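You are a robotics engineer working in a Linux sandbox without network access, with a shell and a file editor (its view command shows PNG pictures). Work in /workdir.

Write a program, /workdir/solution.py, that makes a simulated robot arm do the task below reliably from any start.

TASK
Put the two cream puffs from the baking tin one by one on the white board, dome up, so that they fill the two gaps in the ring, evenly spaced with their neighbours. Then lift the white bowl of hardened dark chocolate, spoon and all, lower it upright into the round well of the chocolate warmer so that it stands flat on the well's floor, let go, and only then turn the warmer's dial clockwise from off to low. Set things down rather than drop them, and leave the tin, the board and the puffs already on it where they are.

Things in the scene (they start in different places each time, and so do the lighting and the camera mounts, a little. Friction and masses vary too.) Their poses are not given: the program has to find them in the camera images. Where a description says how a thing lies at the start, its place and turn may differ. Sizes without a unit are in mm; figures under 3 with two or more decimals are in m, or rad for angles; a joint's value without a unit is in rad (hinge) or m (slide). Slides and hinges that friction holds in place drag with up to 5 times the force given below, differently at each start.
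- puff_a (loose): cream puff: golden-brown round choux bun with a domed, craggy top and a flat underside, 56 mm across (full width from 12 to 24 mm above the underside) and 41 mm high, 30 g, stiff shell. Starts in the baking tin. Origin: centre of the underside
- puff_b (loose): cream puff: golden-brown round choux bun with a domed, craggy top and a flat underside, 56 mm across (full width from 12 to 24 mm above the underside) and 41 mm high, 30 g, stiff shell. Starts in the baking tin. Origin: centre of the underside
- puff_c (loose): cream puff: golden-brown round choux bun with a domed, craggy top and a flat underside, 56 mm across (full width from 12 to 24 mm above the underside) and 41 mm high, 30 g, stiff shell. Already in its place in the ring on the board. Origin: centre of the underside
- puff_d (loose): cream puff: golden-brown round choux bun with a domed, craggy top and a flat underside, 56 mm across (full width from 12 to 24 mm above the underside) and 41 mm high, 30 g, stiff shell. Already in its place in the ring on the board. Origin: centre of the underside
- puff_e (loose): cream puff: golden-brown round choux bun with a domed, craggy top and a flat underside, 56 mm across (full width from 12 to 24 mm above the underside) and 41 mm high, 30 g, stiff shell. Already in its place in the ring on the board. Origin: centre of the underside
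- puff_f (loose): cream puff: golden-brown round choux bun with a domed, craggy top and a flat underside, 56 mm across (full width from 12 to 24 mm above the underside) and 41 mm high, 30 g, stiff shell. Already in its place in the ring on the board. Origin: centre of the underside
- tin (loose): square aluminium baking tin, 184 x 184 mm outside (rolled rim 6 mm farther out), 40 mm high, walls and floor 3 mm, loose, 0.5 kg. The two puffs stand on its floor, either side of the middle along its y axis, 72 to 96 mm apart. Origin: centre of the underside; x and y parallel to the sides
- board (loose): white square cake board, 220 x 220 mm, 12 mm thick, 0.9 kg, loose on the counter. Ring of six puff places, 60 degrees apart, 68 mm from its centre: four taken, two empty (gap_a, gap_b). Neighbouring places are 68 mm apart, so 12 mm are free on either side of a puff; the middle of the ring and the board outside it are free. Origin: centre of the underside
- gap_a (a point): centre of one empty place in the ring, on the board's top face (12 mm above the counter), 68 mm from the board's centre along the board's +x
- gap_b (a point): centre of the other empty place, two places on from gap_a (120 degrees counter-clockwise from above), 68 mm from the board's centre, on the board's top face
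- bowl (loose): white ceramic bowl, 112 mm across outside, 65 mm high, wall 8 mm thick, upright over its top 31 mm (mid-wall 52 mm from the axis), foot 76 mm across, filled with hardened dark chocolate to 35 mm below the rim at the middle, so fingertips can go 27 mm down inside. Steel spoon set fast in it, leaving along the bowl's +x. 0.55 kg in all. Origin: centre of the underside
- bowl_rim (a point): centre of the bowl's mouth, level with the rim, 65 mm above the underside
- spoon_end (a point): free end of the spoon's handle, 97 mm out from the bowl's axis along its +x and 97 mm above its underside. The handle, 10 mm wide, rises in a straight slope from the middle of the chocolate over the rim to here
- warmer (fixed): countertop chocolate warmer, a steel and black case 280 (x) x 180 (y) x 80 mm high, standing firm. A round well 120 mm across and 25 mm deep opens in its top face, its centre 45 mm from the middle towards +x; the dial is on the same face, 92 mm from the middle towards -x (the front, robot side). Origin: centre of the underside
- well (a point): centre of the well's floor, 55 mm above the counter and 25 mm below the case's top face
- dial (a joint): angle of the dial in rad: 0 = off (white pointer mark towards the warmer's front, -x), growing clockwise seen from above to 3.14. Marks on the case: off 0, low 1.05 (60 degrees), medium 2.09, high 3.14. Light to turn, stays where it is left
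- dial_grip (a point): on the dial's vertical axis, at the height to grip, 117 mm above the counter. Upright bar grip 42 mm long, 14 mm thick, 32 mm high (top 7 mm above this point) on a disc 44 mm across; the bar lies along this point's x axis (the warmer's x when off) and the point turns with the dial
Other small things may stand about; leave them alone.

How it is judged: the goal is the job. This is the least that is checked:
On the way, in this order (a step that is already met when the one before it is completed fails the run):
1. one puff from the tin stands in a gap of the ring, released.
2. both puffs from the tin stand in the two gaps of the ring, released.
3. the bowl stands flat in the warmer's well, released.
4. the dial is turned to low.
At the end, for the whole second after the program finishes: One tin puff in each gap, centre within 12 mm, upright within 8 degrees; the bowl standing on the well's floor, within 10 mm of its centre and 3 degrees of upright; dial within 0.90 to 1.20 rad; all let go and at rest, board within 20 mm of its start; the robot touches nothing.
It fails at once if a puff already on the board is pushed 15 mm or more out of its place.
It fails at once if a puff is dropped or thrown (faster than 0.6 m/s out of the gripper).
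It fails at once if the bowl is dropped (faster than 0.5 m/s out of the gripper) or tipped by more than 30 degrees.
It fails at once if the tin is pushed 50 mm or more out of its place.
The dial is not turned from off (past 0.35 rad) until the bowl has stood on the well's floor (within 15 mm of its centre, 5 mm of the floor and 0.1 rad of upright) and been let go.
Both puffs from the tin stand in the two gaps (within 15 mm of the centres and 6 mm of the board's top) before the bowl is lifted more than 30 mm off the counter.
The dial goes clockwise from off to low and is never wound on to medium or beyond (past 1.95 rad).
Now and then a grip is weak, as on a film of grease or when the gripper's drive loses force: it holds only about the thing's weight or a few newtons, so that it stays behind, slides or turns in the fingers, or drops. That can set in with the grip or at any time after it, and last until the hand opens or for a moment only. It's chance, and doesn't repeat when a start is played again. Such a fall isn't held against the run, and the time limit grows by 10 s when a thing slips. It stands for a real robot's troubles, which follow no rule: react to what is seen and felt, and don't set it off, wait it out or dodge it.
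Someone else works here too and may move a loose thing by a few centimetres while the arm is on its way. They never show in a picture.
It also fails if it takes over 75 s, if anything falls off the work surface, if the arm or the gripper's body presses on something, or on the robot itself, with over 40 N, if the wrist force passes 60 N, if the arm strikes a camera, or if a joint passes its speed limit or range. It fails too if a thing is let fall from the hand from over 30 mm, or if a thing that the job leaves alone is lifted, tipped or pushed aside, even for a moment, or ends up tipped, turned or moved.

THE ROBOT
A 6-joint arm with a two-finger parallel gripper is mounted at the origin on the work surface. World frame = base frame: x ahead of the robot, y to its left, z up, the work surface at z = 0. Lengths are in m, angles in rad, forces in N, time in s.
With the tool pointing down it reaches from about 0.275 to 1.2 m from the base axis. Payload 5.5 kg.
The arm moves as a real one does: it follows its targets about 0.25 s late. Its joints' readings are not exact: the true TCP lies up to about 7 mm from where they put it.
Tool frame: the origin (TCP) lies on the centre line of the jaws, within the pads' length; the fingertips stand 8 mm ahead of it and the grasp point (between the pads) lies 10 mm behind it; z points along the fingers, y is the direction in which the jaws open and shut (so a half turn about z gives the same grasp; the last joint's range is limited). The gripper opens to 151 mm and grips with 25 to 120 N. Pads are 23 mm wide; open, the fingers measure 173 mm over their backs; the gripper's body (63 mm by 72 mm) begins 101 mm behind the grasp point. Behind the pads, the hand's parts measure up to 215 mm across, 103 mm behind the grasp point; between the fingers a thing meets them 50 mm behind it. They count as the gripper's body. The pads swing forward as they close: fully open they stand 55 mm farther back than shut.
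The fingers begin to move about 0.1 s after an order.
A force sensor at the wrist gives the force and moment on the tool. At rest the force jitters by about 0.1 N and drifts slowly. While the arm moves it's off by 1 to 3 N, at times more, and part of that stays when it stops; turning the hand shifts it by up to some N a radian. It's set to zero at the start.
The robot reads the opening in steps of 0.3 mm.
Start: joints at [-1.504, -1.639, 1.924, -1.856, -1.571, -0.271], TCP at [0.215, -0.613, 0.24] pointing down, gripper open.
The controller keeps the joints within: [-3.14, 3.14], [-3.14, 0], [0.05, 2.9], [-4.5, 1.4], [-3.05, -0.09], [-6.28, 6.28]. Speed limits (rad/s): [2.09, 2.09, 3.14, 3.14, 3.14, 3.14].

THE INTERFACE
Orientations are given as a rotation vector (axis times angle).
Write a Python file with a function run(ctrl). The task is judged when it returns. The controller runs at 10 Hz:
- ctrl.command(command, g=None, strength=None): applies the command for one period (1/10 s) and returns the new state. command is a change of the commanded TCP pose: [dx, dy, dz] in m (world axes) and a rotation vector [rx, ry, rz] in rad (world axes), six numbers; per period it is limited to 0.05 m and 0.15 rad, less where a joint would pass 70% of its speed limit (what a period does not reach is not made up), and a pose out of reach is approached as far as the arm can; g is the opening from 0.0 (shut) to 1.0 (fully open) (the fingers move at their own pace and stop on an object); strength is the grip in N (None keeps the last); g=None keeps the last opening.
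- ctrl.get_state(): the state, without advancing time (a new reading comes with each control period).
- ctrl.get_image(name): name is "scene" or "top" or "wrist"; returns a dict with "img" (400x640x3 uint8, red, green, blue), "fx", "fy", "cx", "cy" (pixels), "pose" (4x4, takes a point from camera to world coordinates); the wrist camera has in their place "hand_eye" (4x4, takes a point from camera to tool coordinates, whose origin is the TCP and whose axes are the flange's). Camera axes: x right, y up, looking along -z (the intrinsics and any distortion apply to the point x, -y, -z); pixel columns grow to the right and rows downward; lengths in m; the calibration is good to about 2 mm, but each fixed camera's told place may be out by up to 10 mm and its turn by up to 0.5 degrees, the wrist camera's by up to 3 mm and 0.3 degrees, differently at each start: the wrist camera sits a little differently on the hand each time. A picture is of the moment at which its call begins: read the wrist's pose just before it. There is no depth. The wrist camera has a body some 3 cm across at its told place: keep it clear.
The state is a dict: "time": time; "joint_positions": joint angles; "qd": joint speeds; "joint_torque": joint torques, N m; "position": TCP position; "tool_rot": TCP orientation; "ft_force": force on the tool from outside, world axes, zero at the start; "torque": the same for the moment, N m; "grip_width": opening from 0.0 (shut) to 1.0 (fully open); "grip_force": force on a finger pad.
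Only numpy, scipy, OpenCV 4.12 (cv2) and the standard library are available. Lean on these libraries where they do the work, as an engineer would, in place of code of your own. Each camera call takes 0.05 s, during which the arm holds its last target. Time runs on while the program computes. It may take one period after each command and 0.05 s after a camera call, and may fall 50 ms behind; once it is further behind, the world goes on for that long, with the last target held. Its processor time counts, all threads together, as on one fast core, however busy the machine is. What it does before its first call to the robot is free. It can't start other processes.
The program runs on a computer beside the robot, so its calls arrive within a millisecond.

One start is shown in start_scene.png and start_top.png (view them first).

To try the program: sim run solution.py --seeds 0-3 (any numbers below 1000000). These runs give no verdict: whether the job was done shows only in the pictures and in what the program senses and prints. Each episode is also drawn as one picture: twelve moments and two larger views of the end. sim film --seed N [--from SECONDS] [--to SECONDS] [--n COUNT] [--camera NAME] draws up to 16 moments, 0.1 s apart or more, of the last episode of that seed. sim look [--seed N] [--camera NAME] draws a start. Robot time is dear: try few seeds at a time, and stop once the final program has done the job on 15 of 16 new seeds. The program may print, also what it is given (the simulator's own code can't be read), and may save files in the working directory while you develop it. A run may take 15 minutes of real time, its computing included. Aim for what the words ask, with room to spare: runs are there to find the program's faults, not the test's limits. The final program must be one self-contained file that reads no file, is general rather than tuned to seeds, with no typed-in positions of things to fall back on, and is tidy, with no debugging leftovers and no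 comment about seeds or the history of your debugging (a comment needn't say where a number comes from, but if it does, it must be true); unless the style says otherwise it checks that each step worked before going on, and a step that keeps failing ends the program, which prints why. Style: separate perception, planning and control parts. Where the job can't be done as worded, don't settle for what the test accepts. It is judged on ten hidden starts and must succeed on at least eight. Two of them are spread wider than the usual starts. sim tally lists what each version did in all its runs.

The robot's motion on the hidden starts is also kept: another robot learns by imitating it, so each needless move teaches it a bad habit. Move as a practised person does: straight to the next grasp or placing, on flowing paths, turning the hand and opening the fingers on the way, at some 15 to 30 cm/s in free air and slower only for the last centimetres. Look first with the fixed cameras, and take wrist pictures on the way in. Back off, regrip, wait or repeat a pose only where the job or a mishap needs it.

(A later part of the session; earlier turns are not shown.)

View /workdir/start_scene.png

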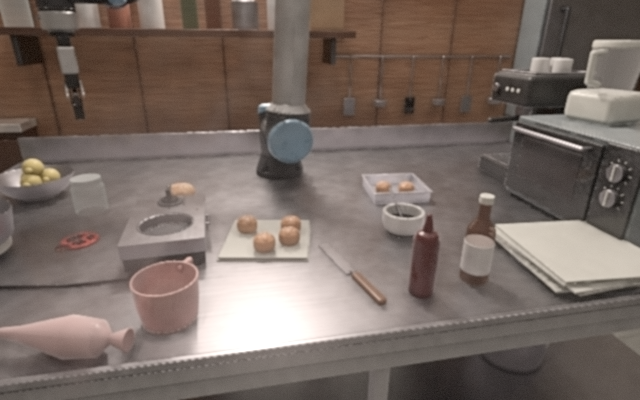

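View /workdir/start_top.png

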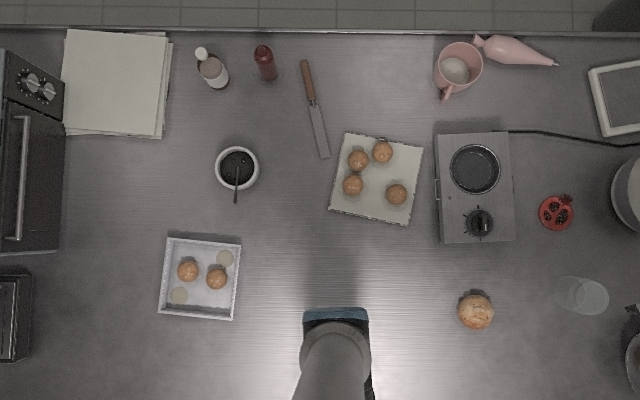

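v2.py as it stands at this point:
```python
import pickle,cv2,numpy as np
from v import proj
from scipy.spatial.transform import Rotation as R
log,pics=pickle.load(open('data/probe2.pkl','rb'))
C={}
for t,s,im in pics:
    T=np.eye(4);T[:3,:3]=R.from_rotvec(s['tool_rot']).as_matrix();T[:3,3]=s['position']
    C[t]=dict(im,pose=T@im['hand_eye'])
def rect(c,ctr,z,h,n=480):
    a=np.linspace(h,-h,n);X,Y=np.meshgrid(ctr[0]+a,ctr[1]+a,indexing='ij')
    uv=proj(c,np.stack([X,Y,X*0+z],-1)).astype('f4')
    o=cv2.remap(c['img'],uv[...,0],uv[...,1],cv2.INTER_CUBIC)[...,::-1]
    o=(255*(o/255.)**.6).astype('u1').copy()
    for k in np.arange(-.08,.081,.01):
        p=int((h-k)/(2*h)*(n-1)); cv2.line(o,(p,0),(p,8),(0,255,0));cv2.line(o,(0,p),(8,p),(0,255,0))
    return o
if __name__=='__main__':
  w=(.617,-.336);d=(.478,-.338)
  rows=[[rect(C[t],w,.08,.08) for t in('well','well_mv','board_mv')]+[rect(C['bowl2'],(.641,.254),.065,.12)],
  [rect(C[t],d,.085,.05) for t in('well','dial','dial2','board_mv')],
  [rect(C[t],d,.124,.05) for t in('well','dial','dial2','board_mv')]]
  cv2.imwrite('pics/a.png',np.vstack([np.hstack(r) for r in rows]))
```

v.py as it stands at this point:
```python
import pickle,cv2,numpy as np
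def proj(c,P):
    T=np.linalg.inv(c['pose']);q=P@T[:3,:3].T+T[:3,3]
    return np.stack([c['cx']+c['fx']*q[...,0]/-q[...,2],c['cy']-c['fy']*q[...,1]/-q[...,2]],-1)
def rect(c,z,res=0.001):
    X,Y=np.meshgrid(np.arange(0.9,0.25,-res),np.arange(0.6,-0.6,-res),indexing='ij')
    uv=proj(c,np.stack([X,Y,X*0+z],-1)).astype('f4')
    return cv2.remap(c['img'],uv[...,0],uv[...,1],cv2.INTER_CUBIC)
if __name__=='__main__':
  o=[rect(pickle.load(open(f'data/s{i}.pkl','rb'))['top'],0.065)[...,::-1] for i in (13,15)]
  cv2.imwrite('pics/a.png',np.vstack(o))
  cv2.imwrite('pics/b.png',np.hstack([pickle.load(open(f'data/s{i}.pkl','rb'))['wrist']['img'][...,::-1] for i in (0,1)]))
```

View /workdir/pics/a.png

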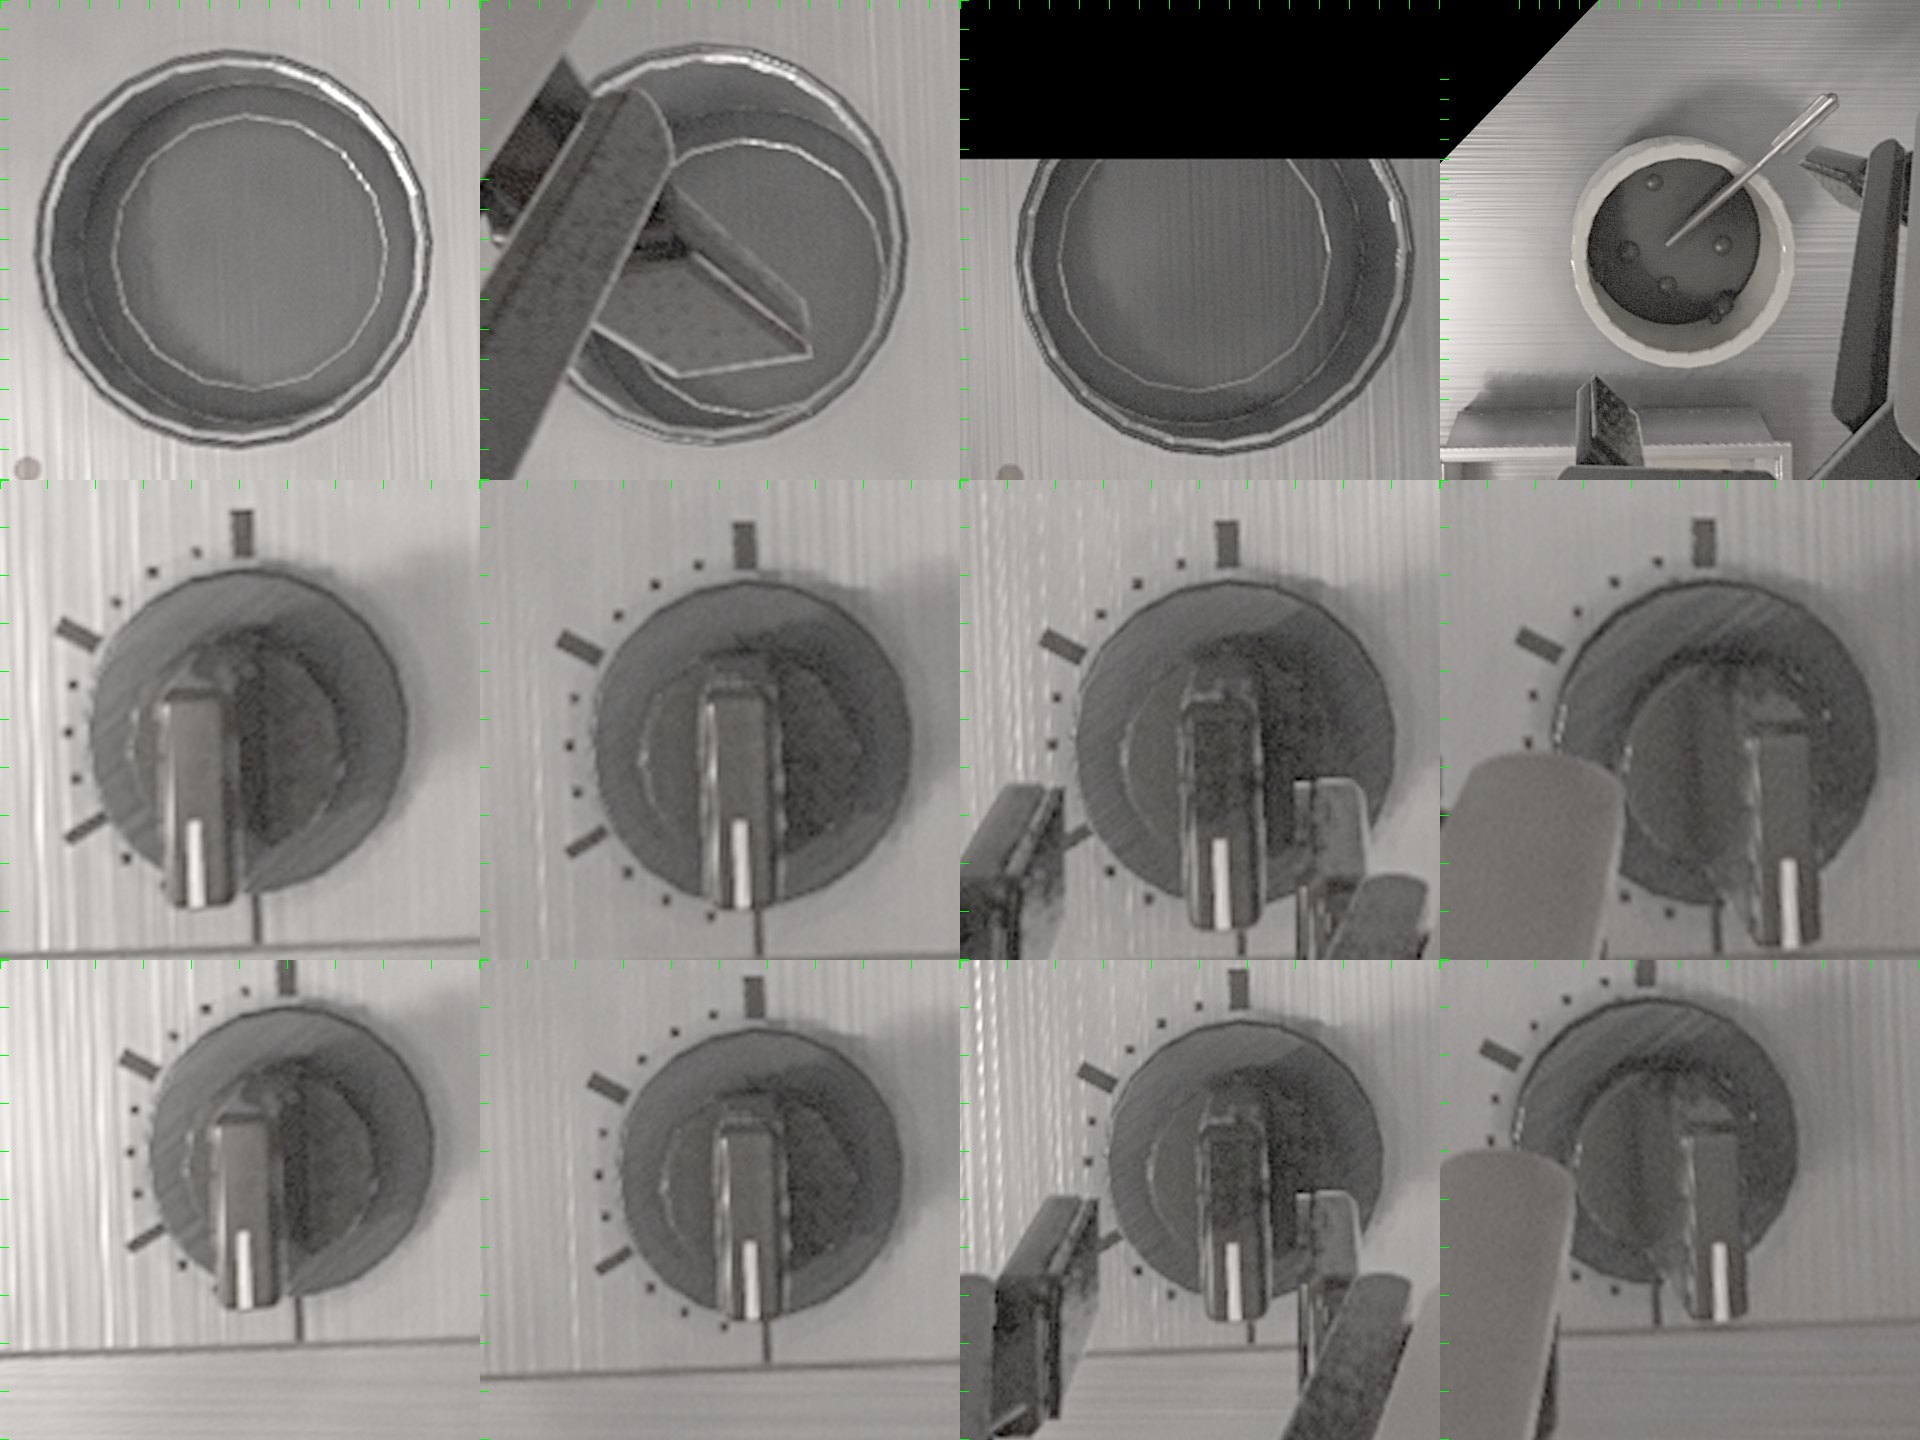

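```bash
cd /workdir; cat > v3.py <<'E'
import pickle,cv2,numpy as np
from v import proj
rows=[]
for i in range(16):
    c=pickle.load(open(f'data/s{i}.pkl','rb'))['wrist']; c['pose']=c['hand_eye']
    o=[]
    for s,u0 in((-1,30),(1,420)):
        im=cv2.resize(c['img'][220:310,u0:u0+100,::-1],None,fx=4,fy=4,interpolation=cv2.INTER_CUBIC)
        im=(255*(im/255.)**.6).astype('u1')
        P=np.array([[.0115,s*.0865,-.07],[.0115,s*.0865,-.047],[.0115,s*.0755,-.047],[-.0115,s*.0755,-.047],[-.0115,s*.0755,-.07]])
        uv=(proj(c,P)-[u0,220]+.5)*4
        cv2.polylines(im,[uv.astype('i4')],False,(0,255,0)); o.append(im)
    rows.append(np.hstack(o))
cv2.imwrite('pics/a.png',np.vstack([np.hstack(rows[j:j+2]) for j in range(0,8,2)]))
E
python3 v3.py
```

View /workdir/pics/a.png

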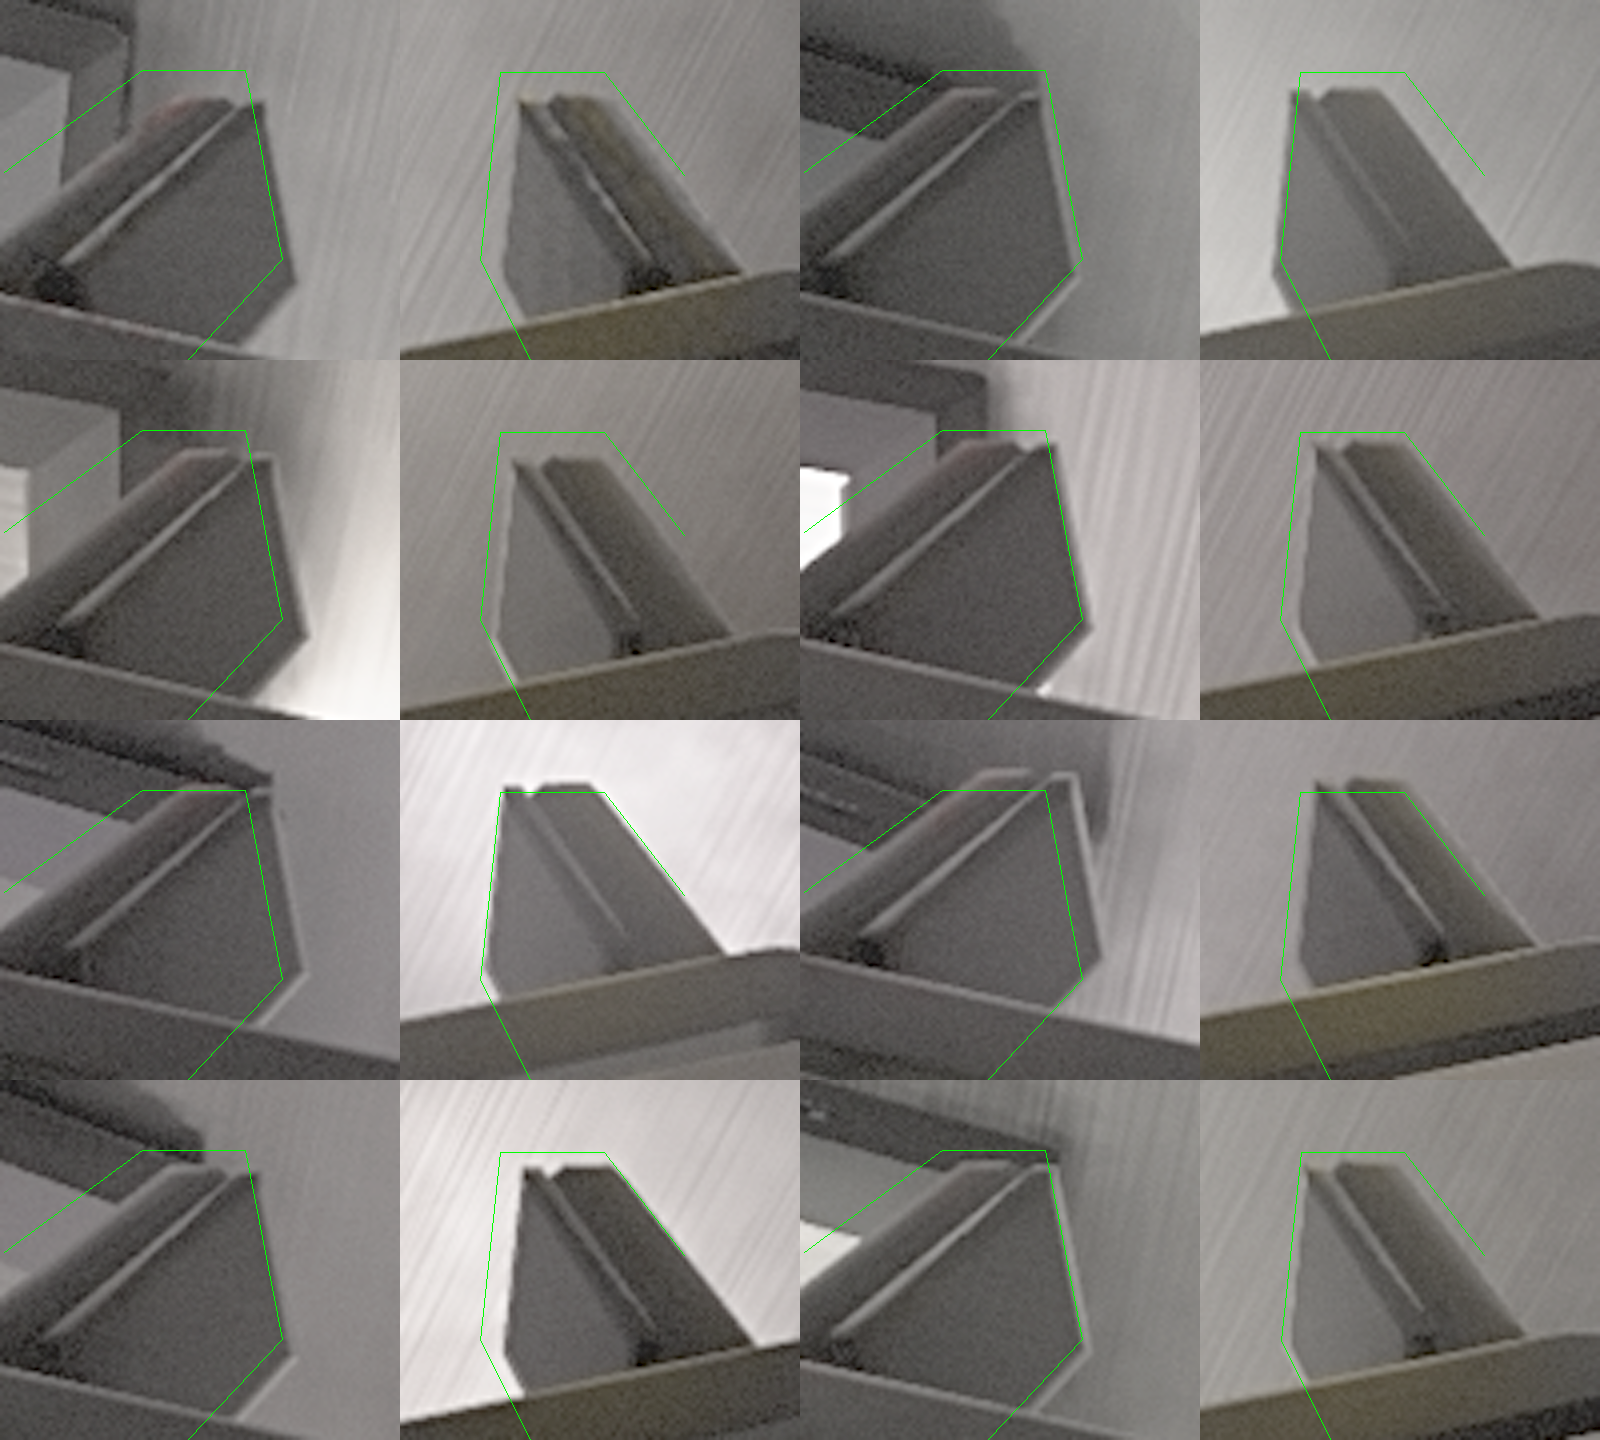

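```bash
cd /workdir; cat > p1.py <<'E'
"""Fill the ring of cream puffs, stand the chocolate bowl in the warmer and turn its dial to low.

Perception  finds the things in the top picture and follows them in wrist pictures.
Planning    chooses how to turn the hand and lays out smooth routes over the obstacles.
Control     follows the routes, works the fingers and feels for contact.
Job         strings the steps together, checks each one and repeats it if it went wrong.

Lengths are in m, angles in rad, forces in N. A pose is (x, y, z, yaw) of the TCP, pointing down.
"""
from dataclasses import dataclass
from functools import lru_cache
from itertools import combinations, permutations

import cv2
import numpy as np
from scipy.ndimage import map_coordinates, maximum_filter
from scipy.optimize import linear_sum_assignment
from scipy.spatial.transform import Rotation

cv2.setNumThreads(1)

# ---------------------------------------------------------------------------------- dimensions

PUFF_RADIUS, PUFF_HEIGHT, PUFF_WAIST = 0.028, 0.041, 0.019
TIN_INSIDE, TIN_OUTSIDE, TIN_HEIGHT, TIN_FLOOR = 0.089, 0.098, 0.040, 0.003
BOARD_HALF, BOARD_TOP, RING_RADIUS = 0.110, 0.012, 0.068
RING_TAKEN, RING_GAPS = np.radians([60, 180, 240, 300]), np.radians([0, 120])
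BOWL_RADIUS, BOWL_WALL, BOWL_HEIGHT = 0.056, 0.008, 0.065
SPOON_REACH, SPOON_ROOT_Z, SPOON_END_Z = 0.097, 0.036, 0.097
CASE_HALF, CASE_TOP, WELL_FLOOR = np.array([0.140, 0.090]), 0.080, 0.055
WELL_FROM_MIDDLE, WELL_TO_DIAL = 0.045, 0.137
WELL_TRIM_RADIUS, DIAL_PLATE_RADIUS = 0.066, 0.033  # dark outlines on the case's top face
DIAL_RADIUS, DIAL_TOP, DIAL_BAR, DIAL_LOW = 0.022, 0.124, 0.014, 1.05

MAX_OPENING, TIP_AHEAD, FINGER_LINK = 0.151, 0.008, 0.080
PAD_HALF, PAD_THICK = 0.0115, 0.011
KNUCKLE_HALF, KNUCKLE_OUT, KNUCKLE_UP = 0.022, 0.032, 0.055  # the linkage, measured from the pad's tip


class Failure(Exception):
    """The job cannot go on."""


def unit(angle):
    return np.stack([np.cos(angle), np.sin(angle)], -1)


def turned(xy, angle):
    c, s = np.cos(angle), np.sin(angle)
    return np.asarray(xy) @ np.array([[c, s], [-s, c]])


def heading(xy):
    return np.arctan2(xy[1], xy[0])


def wrap(angle, period=2 * np.pi):
    return (angle + period / 2) % period - period / 2


def distance(a, b):
    return np.linalg.norm(np.subtract(a, b), axis=-1)


def at_height(xy, z):
    xy = np.asarray(xy)
    return np.concatenate([xy, np.broadcast_to(z, xy.shape[:-1])[..., None]], -1)


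def tip_ahead(opening):
    """How far the fingertips stand ahead of the TCP: they swing back on an arc as they open."""
    return TIP_AHEAD - FINGER_LINK + np.sqrt(FINGER_LINK ** 2 - (opening / 2) ** 2)


# ---------------------------------------------------------------------------------- perception

class View:
    """A picture with its camera model and a mask of the pixels that the hand does not hide."""

    def __init__(self, shot, pose, cell):
        self.image, self.eye, self.cell = shot["img"], pose[:3, 3], cell
        lens = np.array([[shot["fx"], 0, -shot["cx"]], [0, -shot["fy"], -shot["cy"]], [0, 0, -1]])
        self.matrix = lens @ np.linalg.inv(pose)[:3]
        self.free = np.zeros(self.image.shape[:2], np.uint8)
        self.free[3:-3, 3:-3] = 1

    def pixels(self, points):
        p = points @ self.matrix[:, :3].T + self.matrix[:, 3]
        return p[..., :2] / p[..., 2:]

    def hide(self, points):
        hull = cv2.convexHull(np.round(self.pixels(points)).astype(np.int32))
        cv2.fillConvexPoly(self.free, hull, 0)
        cv2.polylines(self.free, [hull], True, 0, 7)

    def brightness(self, points):
        """Log brightness at world points, and whether each of them can be seen."""
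        at = np.moveaxis(self.pixels(points)[..., ::-1], -1, 0)
        return (map_coordinates(log_brightness(self.image), at, order=1, mode="nearest"),
                map_coordinates(self.free, at, order=0) > 0)

    def slant(self, xy, z):
        return np.arctan2(distance(xy, self.eye[:2]), self.eye[2] - z)


def log_brightness(image):
    return np.log(cv2.cvtColor(image, cv2.COLOR_RGB2GRAY).astype(np.float32) + 12)


def goldenness(image):
    """About 1 on golden-brown pastry and 0 on grey, white, pink or red, however bright."""
    r, g, b = cv2.split(cv2.GaussianBlur(image.astype(np.float32), (0, 0), 0.7))
    total = r + g + b + 20
    return np.clip((r - b) / total / 0.14 - 0.35, 0, 1) * np.clip((g - b) / total / 0.025 - 0.5, 0, 1)


def edge_field(channel, contrast=0.03):
    """Gradient whose length saturates at 1, so that faint and glaring edges count alike."""
    smooth = cv2.GaussianBlur(channel, (0, 0), 1.0)
    gx, gy = (cv2.Sobel(smooth, cv2.CV_32F, dx, 1 - dx, scale=1 / 8) for dx in (1, 0))
    length = np.sqrt(gx * gx + gy * gy + contrast ** 2)
    return gx / length, gy / length


def kernel_grid(reach, cell):
    n = int(reach / cell) + 4
    return np.mgrid[-n:n + 1, -n:n + 1][::-1] * cell


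@lru_cache(maxsize=None)
def circle_kernel(circles, cell):
    """Expected edge field of concentric (radius, sign) circles; sign +1 is brighter outside."""
    x, y = kernel_grid(max(r for r, _ in circles), cell)
    rho = np.hypot(x, y) + 1e-9
    line = sum(sign * np.exp(-0.5 * ((rho - r) / cell) ** 2) for r, sign in circles)
    line /= np.abs(line).sum()
    return line * x / rho, line * y / rho, np.abs(line)


class Plan:
    """Bird's-eye resampling of a view on a level plane, in which outlines have their true size."""

    def __init__(self, view, centre, half, z, channel=log_brightness, cell=None):
        self.cell = cell = cell or view.cell
        self.corner = np.asarray(centre) - half
        size = tuple(int(n) for n in np.broadcast_to(2 * np.asarray(half) / cell, 2))
        warp = view.matrix @ np.array([[cell, 0, self.corner[0]], [0, cell, self.corner[1]], [0, 0, z], [0, 0, 1]])
        image = cv2.warpPerspective(view.image, warp, size, flags=cv2.WARP_INVERSE_MAP | cv2.INTER_LINEAR)
        self.free = cv2.warpPerspective(view.free, warp, size, flags=cv2.WARP_INVERSE_MAP).astype(np.float32)
        self.values = channel(image)
        self.gx, self.gy = (g * self.free for g in edge_field(self.values))

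    @staticmethod
    def correlate(values, kernel):
        return cv2.filter2D(values, -1, kernel.astype(np.float32), borderType=cv2.BORDER_CONSTANT)

    def match_circles(self, circles, min_seen):
        """Per cell: how well the visible part of the circles fits, and what share is visible."""
        kx, ky, weight = circle_kernel(circles, self.cell)
        seen = self.correlate(self.free, weight)
        return (self.correlate(self.gx, kx) + self.correlate(self.gy, ky)) / np.maximum(seen, min_seen), seen

    def read(self, values, xy):
        at = np.moveaxis(((xy - self.corner) / self.cell)[..., ::-1], -1, 0)
        return map_coordinates(values, at.reshape(2, -1), order=1).reshape(at.shape[1:])

    def peaks(self, score, threshold, spacing):
        """Local maxima as (xy, score), best first, interpolated between the cells."""
        top = (score == maximum_filter(score, int(2 * spacing / self.cell))) & (score > threshold)
        found = []
        for j, i in np.argwhere(top[1:-1, 1:-1]) + 1:
            step = [(a - c) / min(2 * (a - 2 * b + c), -1e-9) for a, b, c in
                    (score[j, i - 1:i + 2], score[j - 1:j + 2, i])]
            found.append((self.corner + (np.array([i, j]) + step) * self.cell, score[j, i]))
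        return sorted(found, key=lambda peak: -peak[1])


PUFF_OUTLINE = ((PUFF_RADIUS, -1),)
BOWL_OUTLINE = ((BOWL_RADIUS - BOWL_WALL, 1), (BOWL_RADIUS, -1))
WELL_OUTLINE = ((WELL_TRIM_RADIUS, 1),)
DIAL_OUTLINE = ((DIAL_PLATE_RADIUS, 1),)


def find_puffs(view, centre, half, base, min_seen=0.55):
    """Centres of the puffs standing at height `base` in a square about `centre`."""
    plan = Plan(view, centre, half + PUFF_RADIUS, base + PUFF_WAIST, goldenness, max(view.cell, 0.0015))
    score, _ = plan.match_circles(PUFF_OUTLINE, min_seen)
    return np.array([xy for xy, _ in plan.peaks(score, 0.55, PUFF_RADIUS)]).reshape(-1, 2)


def find_circle(view, centre, reach, z, outline, threshold, min_seen):
    """Best (xy, score) for a round outline within `reach` of `centre`, or None."""
    plan = Plan(view, centre, reach + outline[-1][0] + 0.006, z)
    score, _ = plan.match_circles(outline, min_seen)
    return next((peak for peak in plan.peaks(score, threshold, 0.01) if distance(peak[0], centre) < reach), None)


def fit_ring(puffs, prior=None):
    """Ring pose (centre, yaw) that explains most of the puffs, and the indices of those puffs."""
    places = RING_RADIUS * unit(RING_TAKEN)
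    best, best_cost = None, np.inf
    for a, b in combinations(puffs, 2):
        for p, q in permutations(places, 2):
            if abs(distance(a, b) - distance(p, q)) > 0.012:
                continue
            yaw = heading(b - a) - heading(q - p)
            centre = (a + b) / 2 - turned((p + q) / 2, yaw)
            if prior and (abs(wrap(yaw - prior[1])) > 0.45 or distance(centre, prior[0]) > 0.08):
                continue
            misses = distance((centre + turned(places, yaw))[:, None], puffs)
            cost = np.minimum(misses.min(1), 0.012).sum()
            if cost < best_cost:
                hit = misses.min(1) < 0.012
                best, best_cost = (places[hit], misses.argmin(1)[hit]), cost
    if best is None:
        return None
    model, members = best
    seen = puffs[members]
    spin = np.vdot((model - model.mean(0)) @ [1, 1j], (seen - seen.mean(0)) @ [1, 1j])
    yaw = np.angle(spin)
    return seen.mean(0) - turned(model.mean(0), yaw), yaw, members


def square_outline(half, count):
    """Points along the sides of a rectangle, and the sides' outward normals."""
    normals = np.repeat(unit(np.arange(4) * np.pi / 2), count, 0)
    along = np.tile(np.linspace(-1, 1, count), 4)[:, None] * turned(normals, np.pi / 2)
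    return (normals + along) * half, normals


def find_tin(view, centre, reach, yaws):
    """Pose (centre, yaw) of the tin's square rim near `centre`, or None."""
    plan = Plan(view, centre, reach + 1.45 * TIN_OUTSIDE, TIN_HEIGHT, cell=0.002)
    rims, normals = zip(*(square_outline(half, 40) for half in (TIN_INSIDE + 0.001, TIN_OUTSIDE)))
    rims, normals = np.vstack(rims), np.vstack(normals)
    span = int(reach / plan.cell)
    best = (0.3, None)
    for yaw in yaws:
        score = np.zeros((2 * span + 1,) * 2, np.float32)
        across = [np.abs(plan.gx * nx + plan.gy * ny) for nx, ny in unit(yaw + np.array([0, np.pi / 2]))]
        cells = np.round((centre + turned(rims, yaw) - plan.corner) / plan.cell).astype(int)
        for (i, j), side in zip(cells, np.abs(normals[:, 1]) > 0.5):
            score += across[int(side)][j - span:j + span + 1, i - span:i + span + 1]
        _, peak, _, at = cv2.minMaxLoc(score / len(rims))
        if peak > best[0]:
            best = (peak, (centre + (np.array(at) - span) * plan.cell, yaw))
    return best[1]


def spoon_line(centre, angle, reach, base=0.0):
    z = base + np.interp(reach, [0, SPOON_REACH], [SPOON_ROOT_Z, SPOON_END_Z])
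    return at_height(centre + unit(angle)[..., None, :] * reach[:, None], z)


def find_spoon(view, centre, base, angles):
    """Direction of the spoon's handle: the ray that differs most from both of its flanks."""
    line = spoon_line(centre, angles, np.linspace(0.015, 0.093, 40), base)
    side = at_height(unit(angles + np.pi / 2), 0.0)[:, None]
    offsets = np.array([-0.008, -0.002, 0, 0.002, 0.008])
    value, seen = view.brightness(line + offsets[:, None, None, None] * side)
    left, right = value[1:4] - value[0], value[1:4] - value[4]
    ridge = (np.minimum(np.abs(left), np.abs(right)) * (left * right > 0)).max(0)
    score = (np.minimum(ridge, 0.25) * seen.all(0)).mean(1)
    return angles[score.argmax()], score.max()


def find_pointer(view, dial, warmer_yaw):
    """The dial's angle from the direction of its white pointer line, or None if it is not seen."""
    angles, shifts = np.radians(np.arange(-20, 130, 1.0)), np.arange(-0.004, 0.0041, 0.0005)
    ray = unit(warmer_yaw + np.pi - angles)
    along = ray[:, None, None] * np.linspace(0.007, 0.018, 12)[:, None]
    side = turned(ray, np.pi / 2)[:, None, None]
    points = np.stack([dial + along + side * (shifts[:, None, None] + flank) for flank in (-0.003, 0, 0.003)])
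    value, seen = view.brightness(at_height(points, DIAL_TOP))
    score = ((value[1] - np.maximum(value[0], value[2])) * seen.all(0)).mean(-1).max(-1)
    if score.max() < 0.3:
        return None
    return np.average(angles, weights=np.maximum(score - 0.9 * score.max(), 0))


def calibrate_mount(shot, opening):
    """Correct the wrist camera's told place so that the open fingertips appear where they are."""
    view = View(shot, shot["hand_eye"], None)
    gx, gy = edge_field(log_brightness(view.image))
    tip, points, normals = tip_ahead(opening), [], []
    for side in (-1, 1):
        inner, outer = side * opening / 2, side * (opening / 2 + 0.009)
        outline = np.array([[PAD_HALF, outer, tip - 0.02], [PAD_HALF, outer, tip], [PAD_HALF, inner, tip],
                            [-PAD_HALF, inner, tip], [-PAD_HALF, inner, tip - 0.008]])
        for a, b in zip(outline, outline[1:]):
            du, dv = view.pixels(b) - view.pixels(a)
            points.append(np.linspace(a, b, 12)[1:-1])
            normals.append(np.tile(side * np.array([-dv, du]) / np.hypot(du, dv), (10, 1)))
    points, normals = np.vstack(points), np.vstack(normals)
    shift = np.zeros(3)
    for step in (0.001, 0.00025):
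        trials = shift + step * np.mgrid[-5:6, -5:6, -5:6].reshape(3, -1).T
        at = np.moveaxis(view.pixels(points - trials[:, None])[..., ::-1], -1, 0)
        score = (map_coordinates(gx, at, order=1) * normals[:, 0] + map_coordinates(gy, at, order=1) * normals[:, 1])
        shift = trials[score.mean(1).argmax()]
    mount = shot["hand_eye"].copy()
    if score.mean(1).max() > 0.4:
        mount[:3, 3] += shift
    return mount


def wrist_view(shot, mount, tool, opening):
    """View from the wrist camera at the tool transform `tool`, with the hand masked out."""
    view = View(shot, tool @ mount, 0.001)
    half, tip = opening / 2, tip_ahead(opening)
    pad = [(PAD_HALF, y, z) for y in (half, half + PAD_THICK) for z in (tip, tip - KNUCKLE_UP)]
    links = [(KNUCKLE_HALF, y, z) for y, z in ((half - 0.004, tip - KNUCKLE_UP), (0.0, -0.135), (0.045, -0.135),
                                               (half + KNUCKLE_OUT, tip - KNUCKLE_UP), (half + 0.04, tip - 0.085))]
    for part in (np.array(pad), np.array(links)):
        for side in (-1, 1):
            corners = np.vstack([part * [1, side, 1], part * [-1, side, 1]])
            view.hide(corners @ tool[:3, :3].T + tool[:3, 3])
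    view.free[345:] = 0
    return view


def find_warmer(view, centre, half):
    """Centres of the well and the dial: two dark discs at a known distance from each other."""
    plan = Plan(view, centre, half, CASE_TOP)
    wells, dials = (plan.match_circles(outline, 1.0)[0] for outline in (WELL_OUTLINE, DIAL_OUTLINE))
    pairs = [(well_score + dial_score, well, dial)
             for well, well_score in plan.peaks(wells, 0.25, 0.02) for dial, dial_score in plan.peaks(dials, 0.35, 0.02)
             if abs(distance(well, dial) - WELL_TO_DIAL) < 0.008]
    return max(pairs, key=lambda pair: pair[0])[1:] if pairs else None
E
cat > t1.py <<'E'
import pickle,time,glob
from p1 import *
np.set_printoptions(precision=4,suppress=True,linewidth=200)
C=np.array([.6,0]);H=np.array([.4,.7])
ims=[]
for i in range(16):
    d=pickle.load(open(f'data/s{i}.pkl','rb')); v=View(d['top'],d['top']['pose'],.002)
    t=time.process_time()
    m=calibrate_mount(d['wrist'],d['state']['grip_width']*MAX_OPENING)
    t1=time.process_time()
    pl=Plan(v,C,H,.03,goldenness); pk=pl.peaks(pl.match_circles(PUFF_OUTLINE,.55)[0],.4,.028)
    P=find_puffs(v,C,H,BOARD_TOP); c,y,mem=fit_ring(P)
    res=distance((c+RING_RADIUS*unit(y+RING_TAKEN))[:,None],P).min(1)
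    rest=np.delete(P,mem,0)
    pl=Plan(v,C,H,.065); bk=pl.peaks(pl.match_circles(BOWL_OUTLINE,1)[0],.2,.02)
    pl=Plan(v,C,H,.08); wk=pl.peaks(pl.match_circles(WELL_OUTLINE,1)[0],.2,.02); dk=pl.peaks(pl.match_circles(DIAL_OUTLINE,1)[0],.2,.02)
    w,dl=find_warmer(v,C,H)
    sp,ss=find_spoon(v,bk[0][0],0,np.radians(np.arange(0,360,2.)))
    a,b=min(combinations(rest,2),key=lambda p:distance(*p))
    tin=find_tin(v,(a+b)/2,.04,heading(a-b)+np.radians(np.arange(-30,31,3)))
    print(i,(m-d['wrist']['hand_eye'])[:3,3]*1e3,'puffs',np.array([s for _,s in pk]).round(2),res*1e3,'bowl',np.array([s for _,s in bk[:3]]).round(2),'well',np.array([s for _,s in wk[:3]]).round(2),'dial',np.array([s for _,s in dk[:3]]).round(2),round(distance(w,dl),4),round(ss,2),round(t1-t,3),round(time.process_time()-t1,2))
    im=v.image[...,::-1].copy()
    def pts(p,col): 
        for u in v.pixels(p).reshape(-1,2): cv2.circle(im,tuple(np.round(u).astype(int)),1,col,-1)
    pts(at_height(P,.03),(255,0,0));pts(at_height(c+RING_RADIUS*unit(y+RING_GAPS),.012),(0,0,255));pts(at_height([w,dl],.08),(0,255,0))
    pts(spoon_line(bk[0][0],np.array(sp),np.array([0,.05,.097])),(0,255,255));pts(at_height(tin[0]+turned(square_outline(.094,4)[0],tin[1]),.04),(0,255,0))
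    ims.append(im[100:330,120:540])
cv2.imwrite('pics/a.png',np.vstack([np.hstack(ims[j:j+4]) for j in range(0,16,4)]))
log,pics=pickle.load(open('data/probe2.pkl','rb'))
m=calibrate_mount(pics[0][2],.151*pics[0][1]['grip_width']);ims=[]
for t,s,im in pics:
    T=np.eye(4);T[:3,:3]=Rotation.from_rotvec(s['tool_rot']).as_matrix();T[:3,3]=s['position']
    v=wrist_view(im,m,T,s['grip_width']*.151)
    t0=time.process_time()
    dl=find_circle(v,np.array([.478,-.338]),.03,.08,DIAL_OUTLINE,.4,.4)
    print(t,find_circle(v,np.array([.617,-.336]),.03,.08,WELL_OUTLINE,.4,.3),dl,dl and find_pointer(v,dl[0],.02),find_circle(v,np.array([.641,.254]),.06,.065,BOWL_OUTLINE,.25,.5),find_puffs(v,np.array([.45,.3]),.1,.003).ravel(),find_puffs(v,np.array([.575,-.08]),.13,.012).ravel(),round(time.process_time()-t0,3))
    if t in('well','open','dial','dial2','shut','board','bowl','bowl2','tin'): o=im['img'][...,::-1].copy();o[v.free==0,1]=160;ims.append(o)
cv2.imwrite('pics/b.png',np.vstack([np.hstack(ims[j:j+3]) for j in range(0,9,3)]))
E
python3 t1.py
```

View /workdir/pics/a.png

View /workdir/pics/b.png

```text
0 [ 2.75 -2.5   2.75] puffs [0.96 0.95 0.95 0.95 0.94 0.94 0.88 0.74 0.61 0.53] [0.1606 0.1149 0.0383 0.1529] bowl [0.95 0.27 0.26] well [0.9  0.4  0.37] dial [0.93 0.92 0.69] 0.1374 0.24 0.056 0.69
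Traceback (most recent call last):
  File "/workdir/t1.py", line 26, in <module>
    pts(spoon_line(bk[0][0],np.array(sp),np.array([0,.05,.097])),(0,255,255));pts(at_height(tin[0]+turned(square_outline(.094,4)[0],tin[1]),.04),(0,255,0))
                                                                                            ~~~^^^
TypeError: 'NoneType' object is not subscriptable
```

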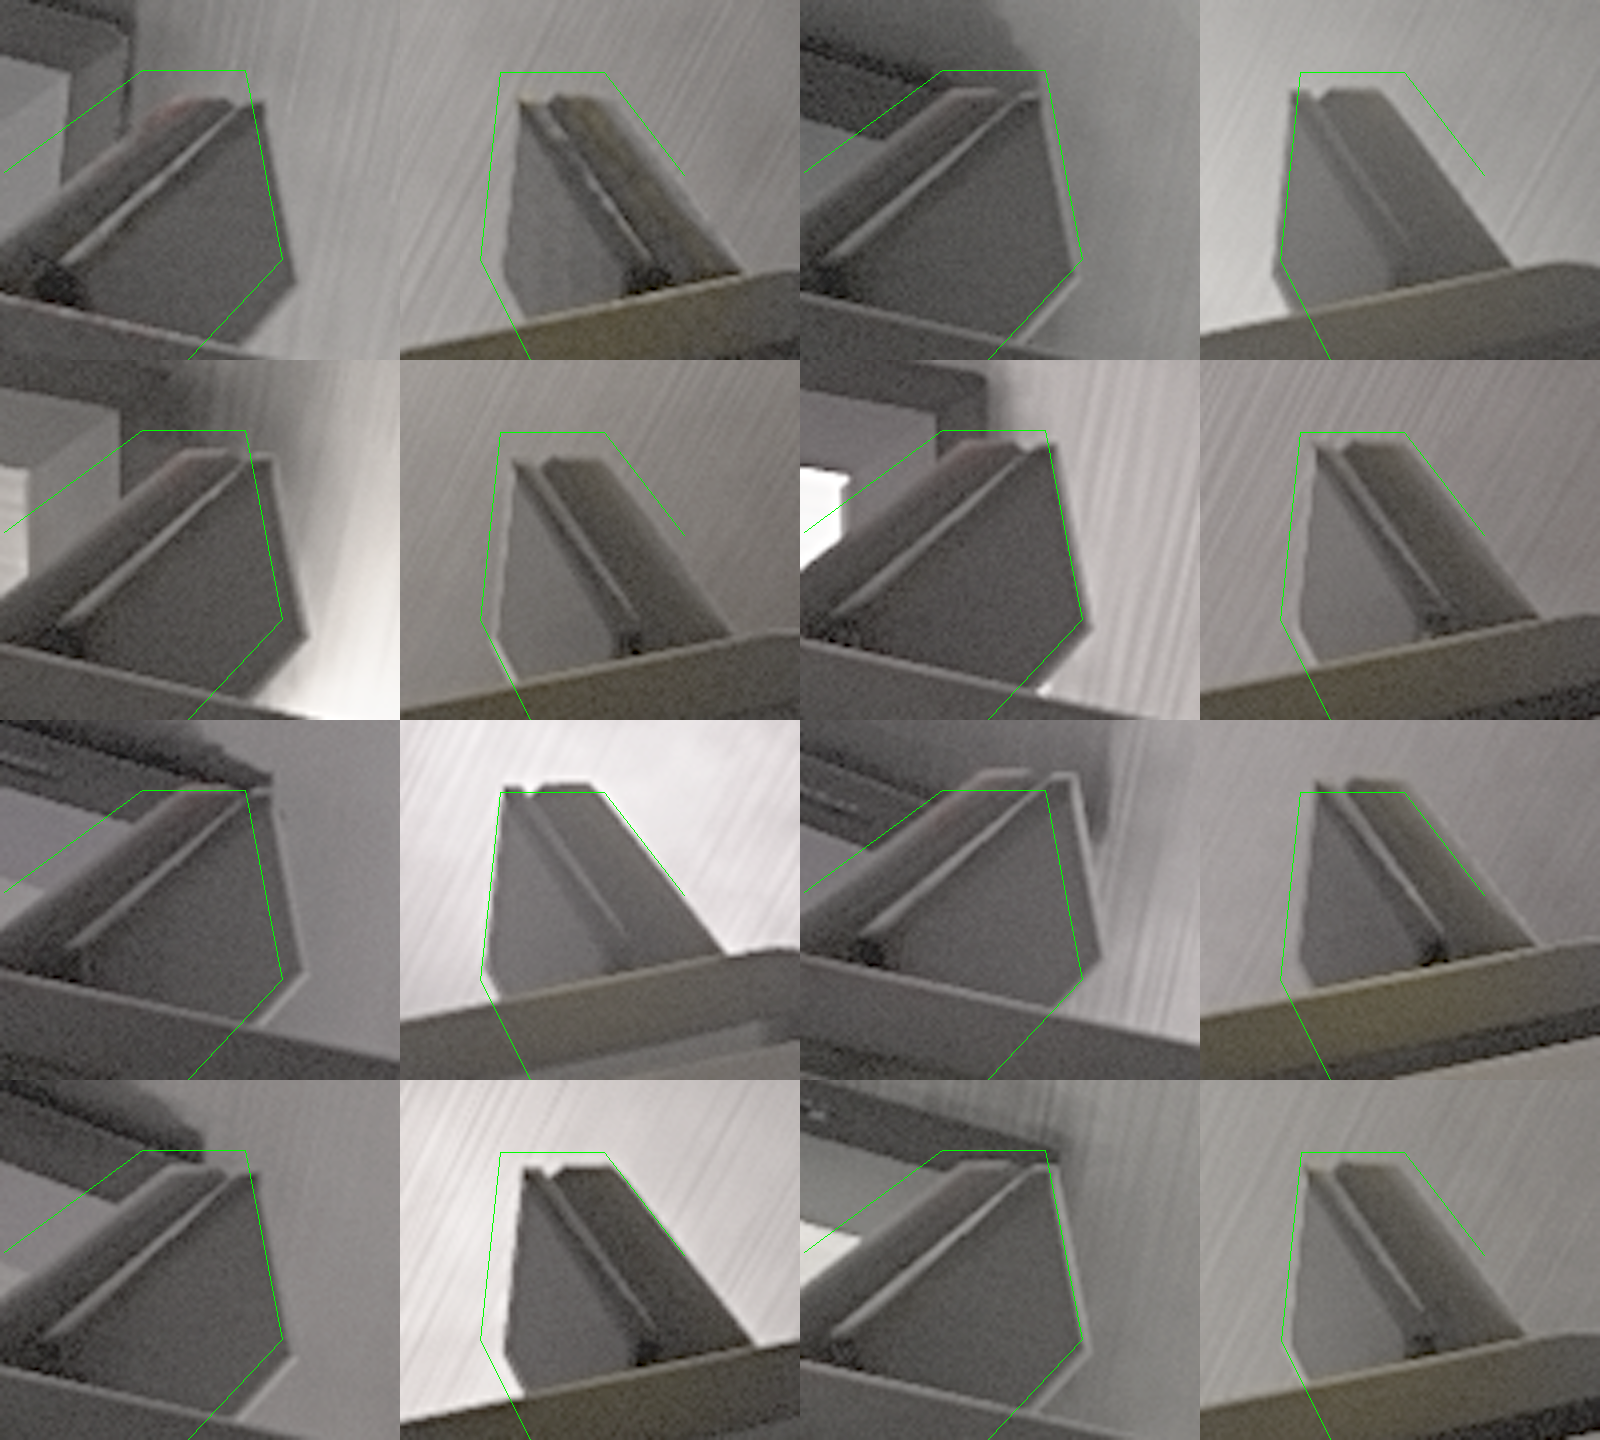

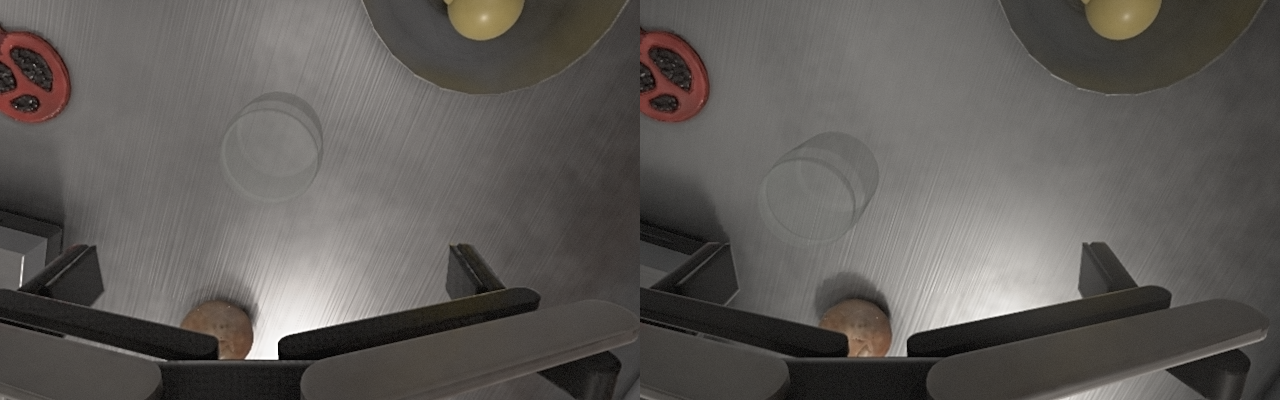

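```bash
cd /workdir; sed -i 's/plan.peaks(score, 0.55, PUFF_RADIUS)/plan.peaks(score, 0.78, PUFF_RADIUS)/; s/0.151, 0.008, 0.080/0.151, 0.008, 0.0793/' p1.py; python3 t1.py
```

```text
0 [ 2.75 -2.5   1.25] puffs [0.96 0.95 0.95 0.95 0.94 0.94 0.88 0.74 0.61 0.53] [0.1606 0.1149 0.0383 0.1529] bowl [0.95 0.27 0.26] well [0.9  0.4  0.37] dial [0.93 0.92 0.69] 0.1374 0.24 0.05 0.69
1 [2.5  0.75 1.  ] puffs [0.96 0.96 0.95 0.95 0.94 0.93 0.93 0.8  0.6  0.49 0.47] [0.1815 0.4747 0.471  0.6954] bowl [0.95 0.26 0.23] well [0.91 0.39 0.36] dial [0.9  0.63 0.63] 0.1358 0.22 0.047 0.74
2 [ 3.25 -2.5   0.25] puffs [0.96 0.96 0.96 0.95 0.95 0.94 0.8  0.74 0.61 0.47 0.45] [0.343  0.2039 0.11   0.1614] bowl [0.82 0.3  0.25] well [0.84 0.48 0.43] dial [0.94 0.65 0.65] 0.1394 0.25 0.051 0.85
3 [ 1. -2.  1.] puffs [0.96 0.96 0.95 0.95 0.95 0.91 0.87 0.75 0.61 0.44] [0.2772 0.2282 0.1281 0.0879] bowl [0.58 0.28 0.28] well [0.92 0.55 0.42] dial [0.92 0.69 0.65] 0.1378 0.23 0.053 0.8
4 [-1.   -1.25 -2.25] puffs [0.95 0.95 0.95 0.94 0.94 0.93 0.9  0.7  0.59 0.47 0.42] [0.4737 0.8122 0.683  0.4653] bowl [0.91 0.27 0.26] well [0.89 0.35 0.35] dial [0.95 0.65 0.63] 0.1366 0.25 0.055 0.73
5 [-0.75 -2.   -1.25] puffs [0.95 0.94 0.93 0.92 0.91 0.9  0.89 0.74 0.6  0.4 ] [0.5561 0.6052 0.5842 0.6003] bowl [0.94 0.28 0.26] well [0.85 0.45 0.43] dial [0.95 0.81 0.73] 0.1375 0.25 0.044 0.8
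6 [ 1.5  -2.    2.25] puffs [0.95 0.94 0.94 0.93 0.91 0.89 0.76 0.59 0.5 ] [0.3823 0.2771 0.3033 0.3164] bowl [0.91 0.31 0.27] well [0.9  0.42 0.35] dial [0.93 0.74 0.67] 0.1387 0.25 0.041 0.69
7 [ 1.   -0.75  3.  ] puffs [0.95 0.94 0.93 0.93 0.92 0.91 0.87 0.77] [0.2863 0.5214 0.7265 0.215 ] bowl [0.88 0.28 0.27] well [0.88 0.41 0.36] dial [0.94 0.71 0.71] 0.1362 0.24 0.05 0.78
8 [ 1.25 -0.25  2.25] puffs [0.96 0.96 0.96 0.95 0.95 0.95 0.64 0.57 0.42 0.41] [0.1721 0.6718 0.9526 0.4516] bowl [0.91 0.27 0.27] well [0.86 0.41 0.39] dial [0.95 0.7  0.69] 0.1408 0.25 0.045 0.73
9 [ 1.25 -3.    0.5 ] puffs [0.97 0.96 0.96 0.95 0.94 0.92 0.91 0.7  0.66 0.57 0.46] [0.3712 1.1192 1.6454 0.5844] bowl [0.94 0.27 0.24] well [0.92 0.47 0.36] dial [0.93 0.91 0.71] 0.1375 0.24 0.053 0.78
10 [ 3.25  0.75 -1.25] puffs [0.94 0.93 0.91 0.89 0.79 0.79 0.79 0.59 0.44] [0.1789 0.6732 0.2892 0.9184] bowl [0.93 0.3  0.27] well [0.9  0.42 0.39] dial [0.92 0.73 0.71] 0.137 0.23 0.048 0.73
11 [ 3.5 -2.  -1. ] puffs [0.96 0.96 0.96 0.95 0.95 0.94 0.94 0.64 0.63 0.6  0.53 0.45] [0.3171 0.8471 0.4691 0.2048] bowl [0.89 0.28 0.27] well [0.84 0.43 0.34] dial [0.96 0.72 0.69] 0.1392 0.22 0.056 0.69
12 [ 0.   -1.25  3.25] puffs [0.93 0.93 0.92 0.92 0.91 0.89 0.88 0.75 0.55 0.43] [0.4336 0.7726 0.84   0.2904] bowl [0.88 0.29 0.25] well [0.93 0.46 0.45] dial [0.96 0.79 0.72] 0.1367 0.24 0.031 0.64
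Traceback (most recent call last):
  File "/workdir/t1.py", line 19, in <module>
    a,b=min(combinations(rest,2),key=lambda p:distance(*p))
        ~~~^^^^^^^^^^^^^^^^^^^^^^^^^^^^^^^^^^^^^^^^^^^^^^^^
ValueError: min() iterable argument is empty
```

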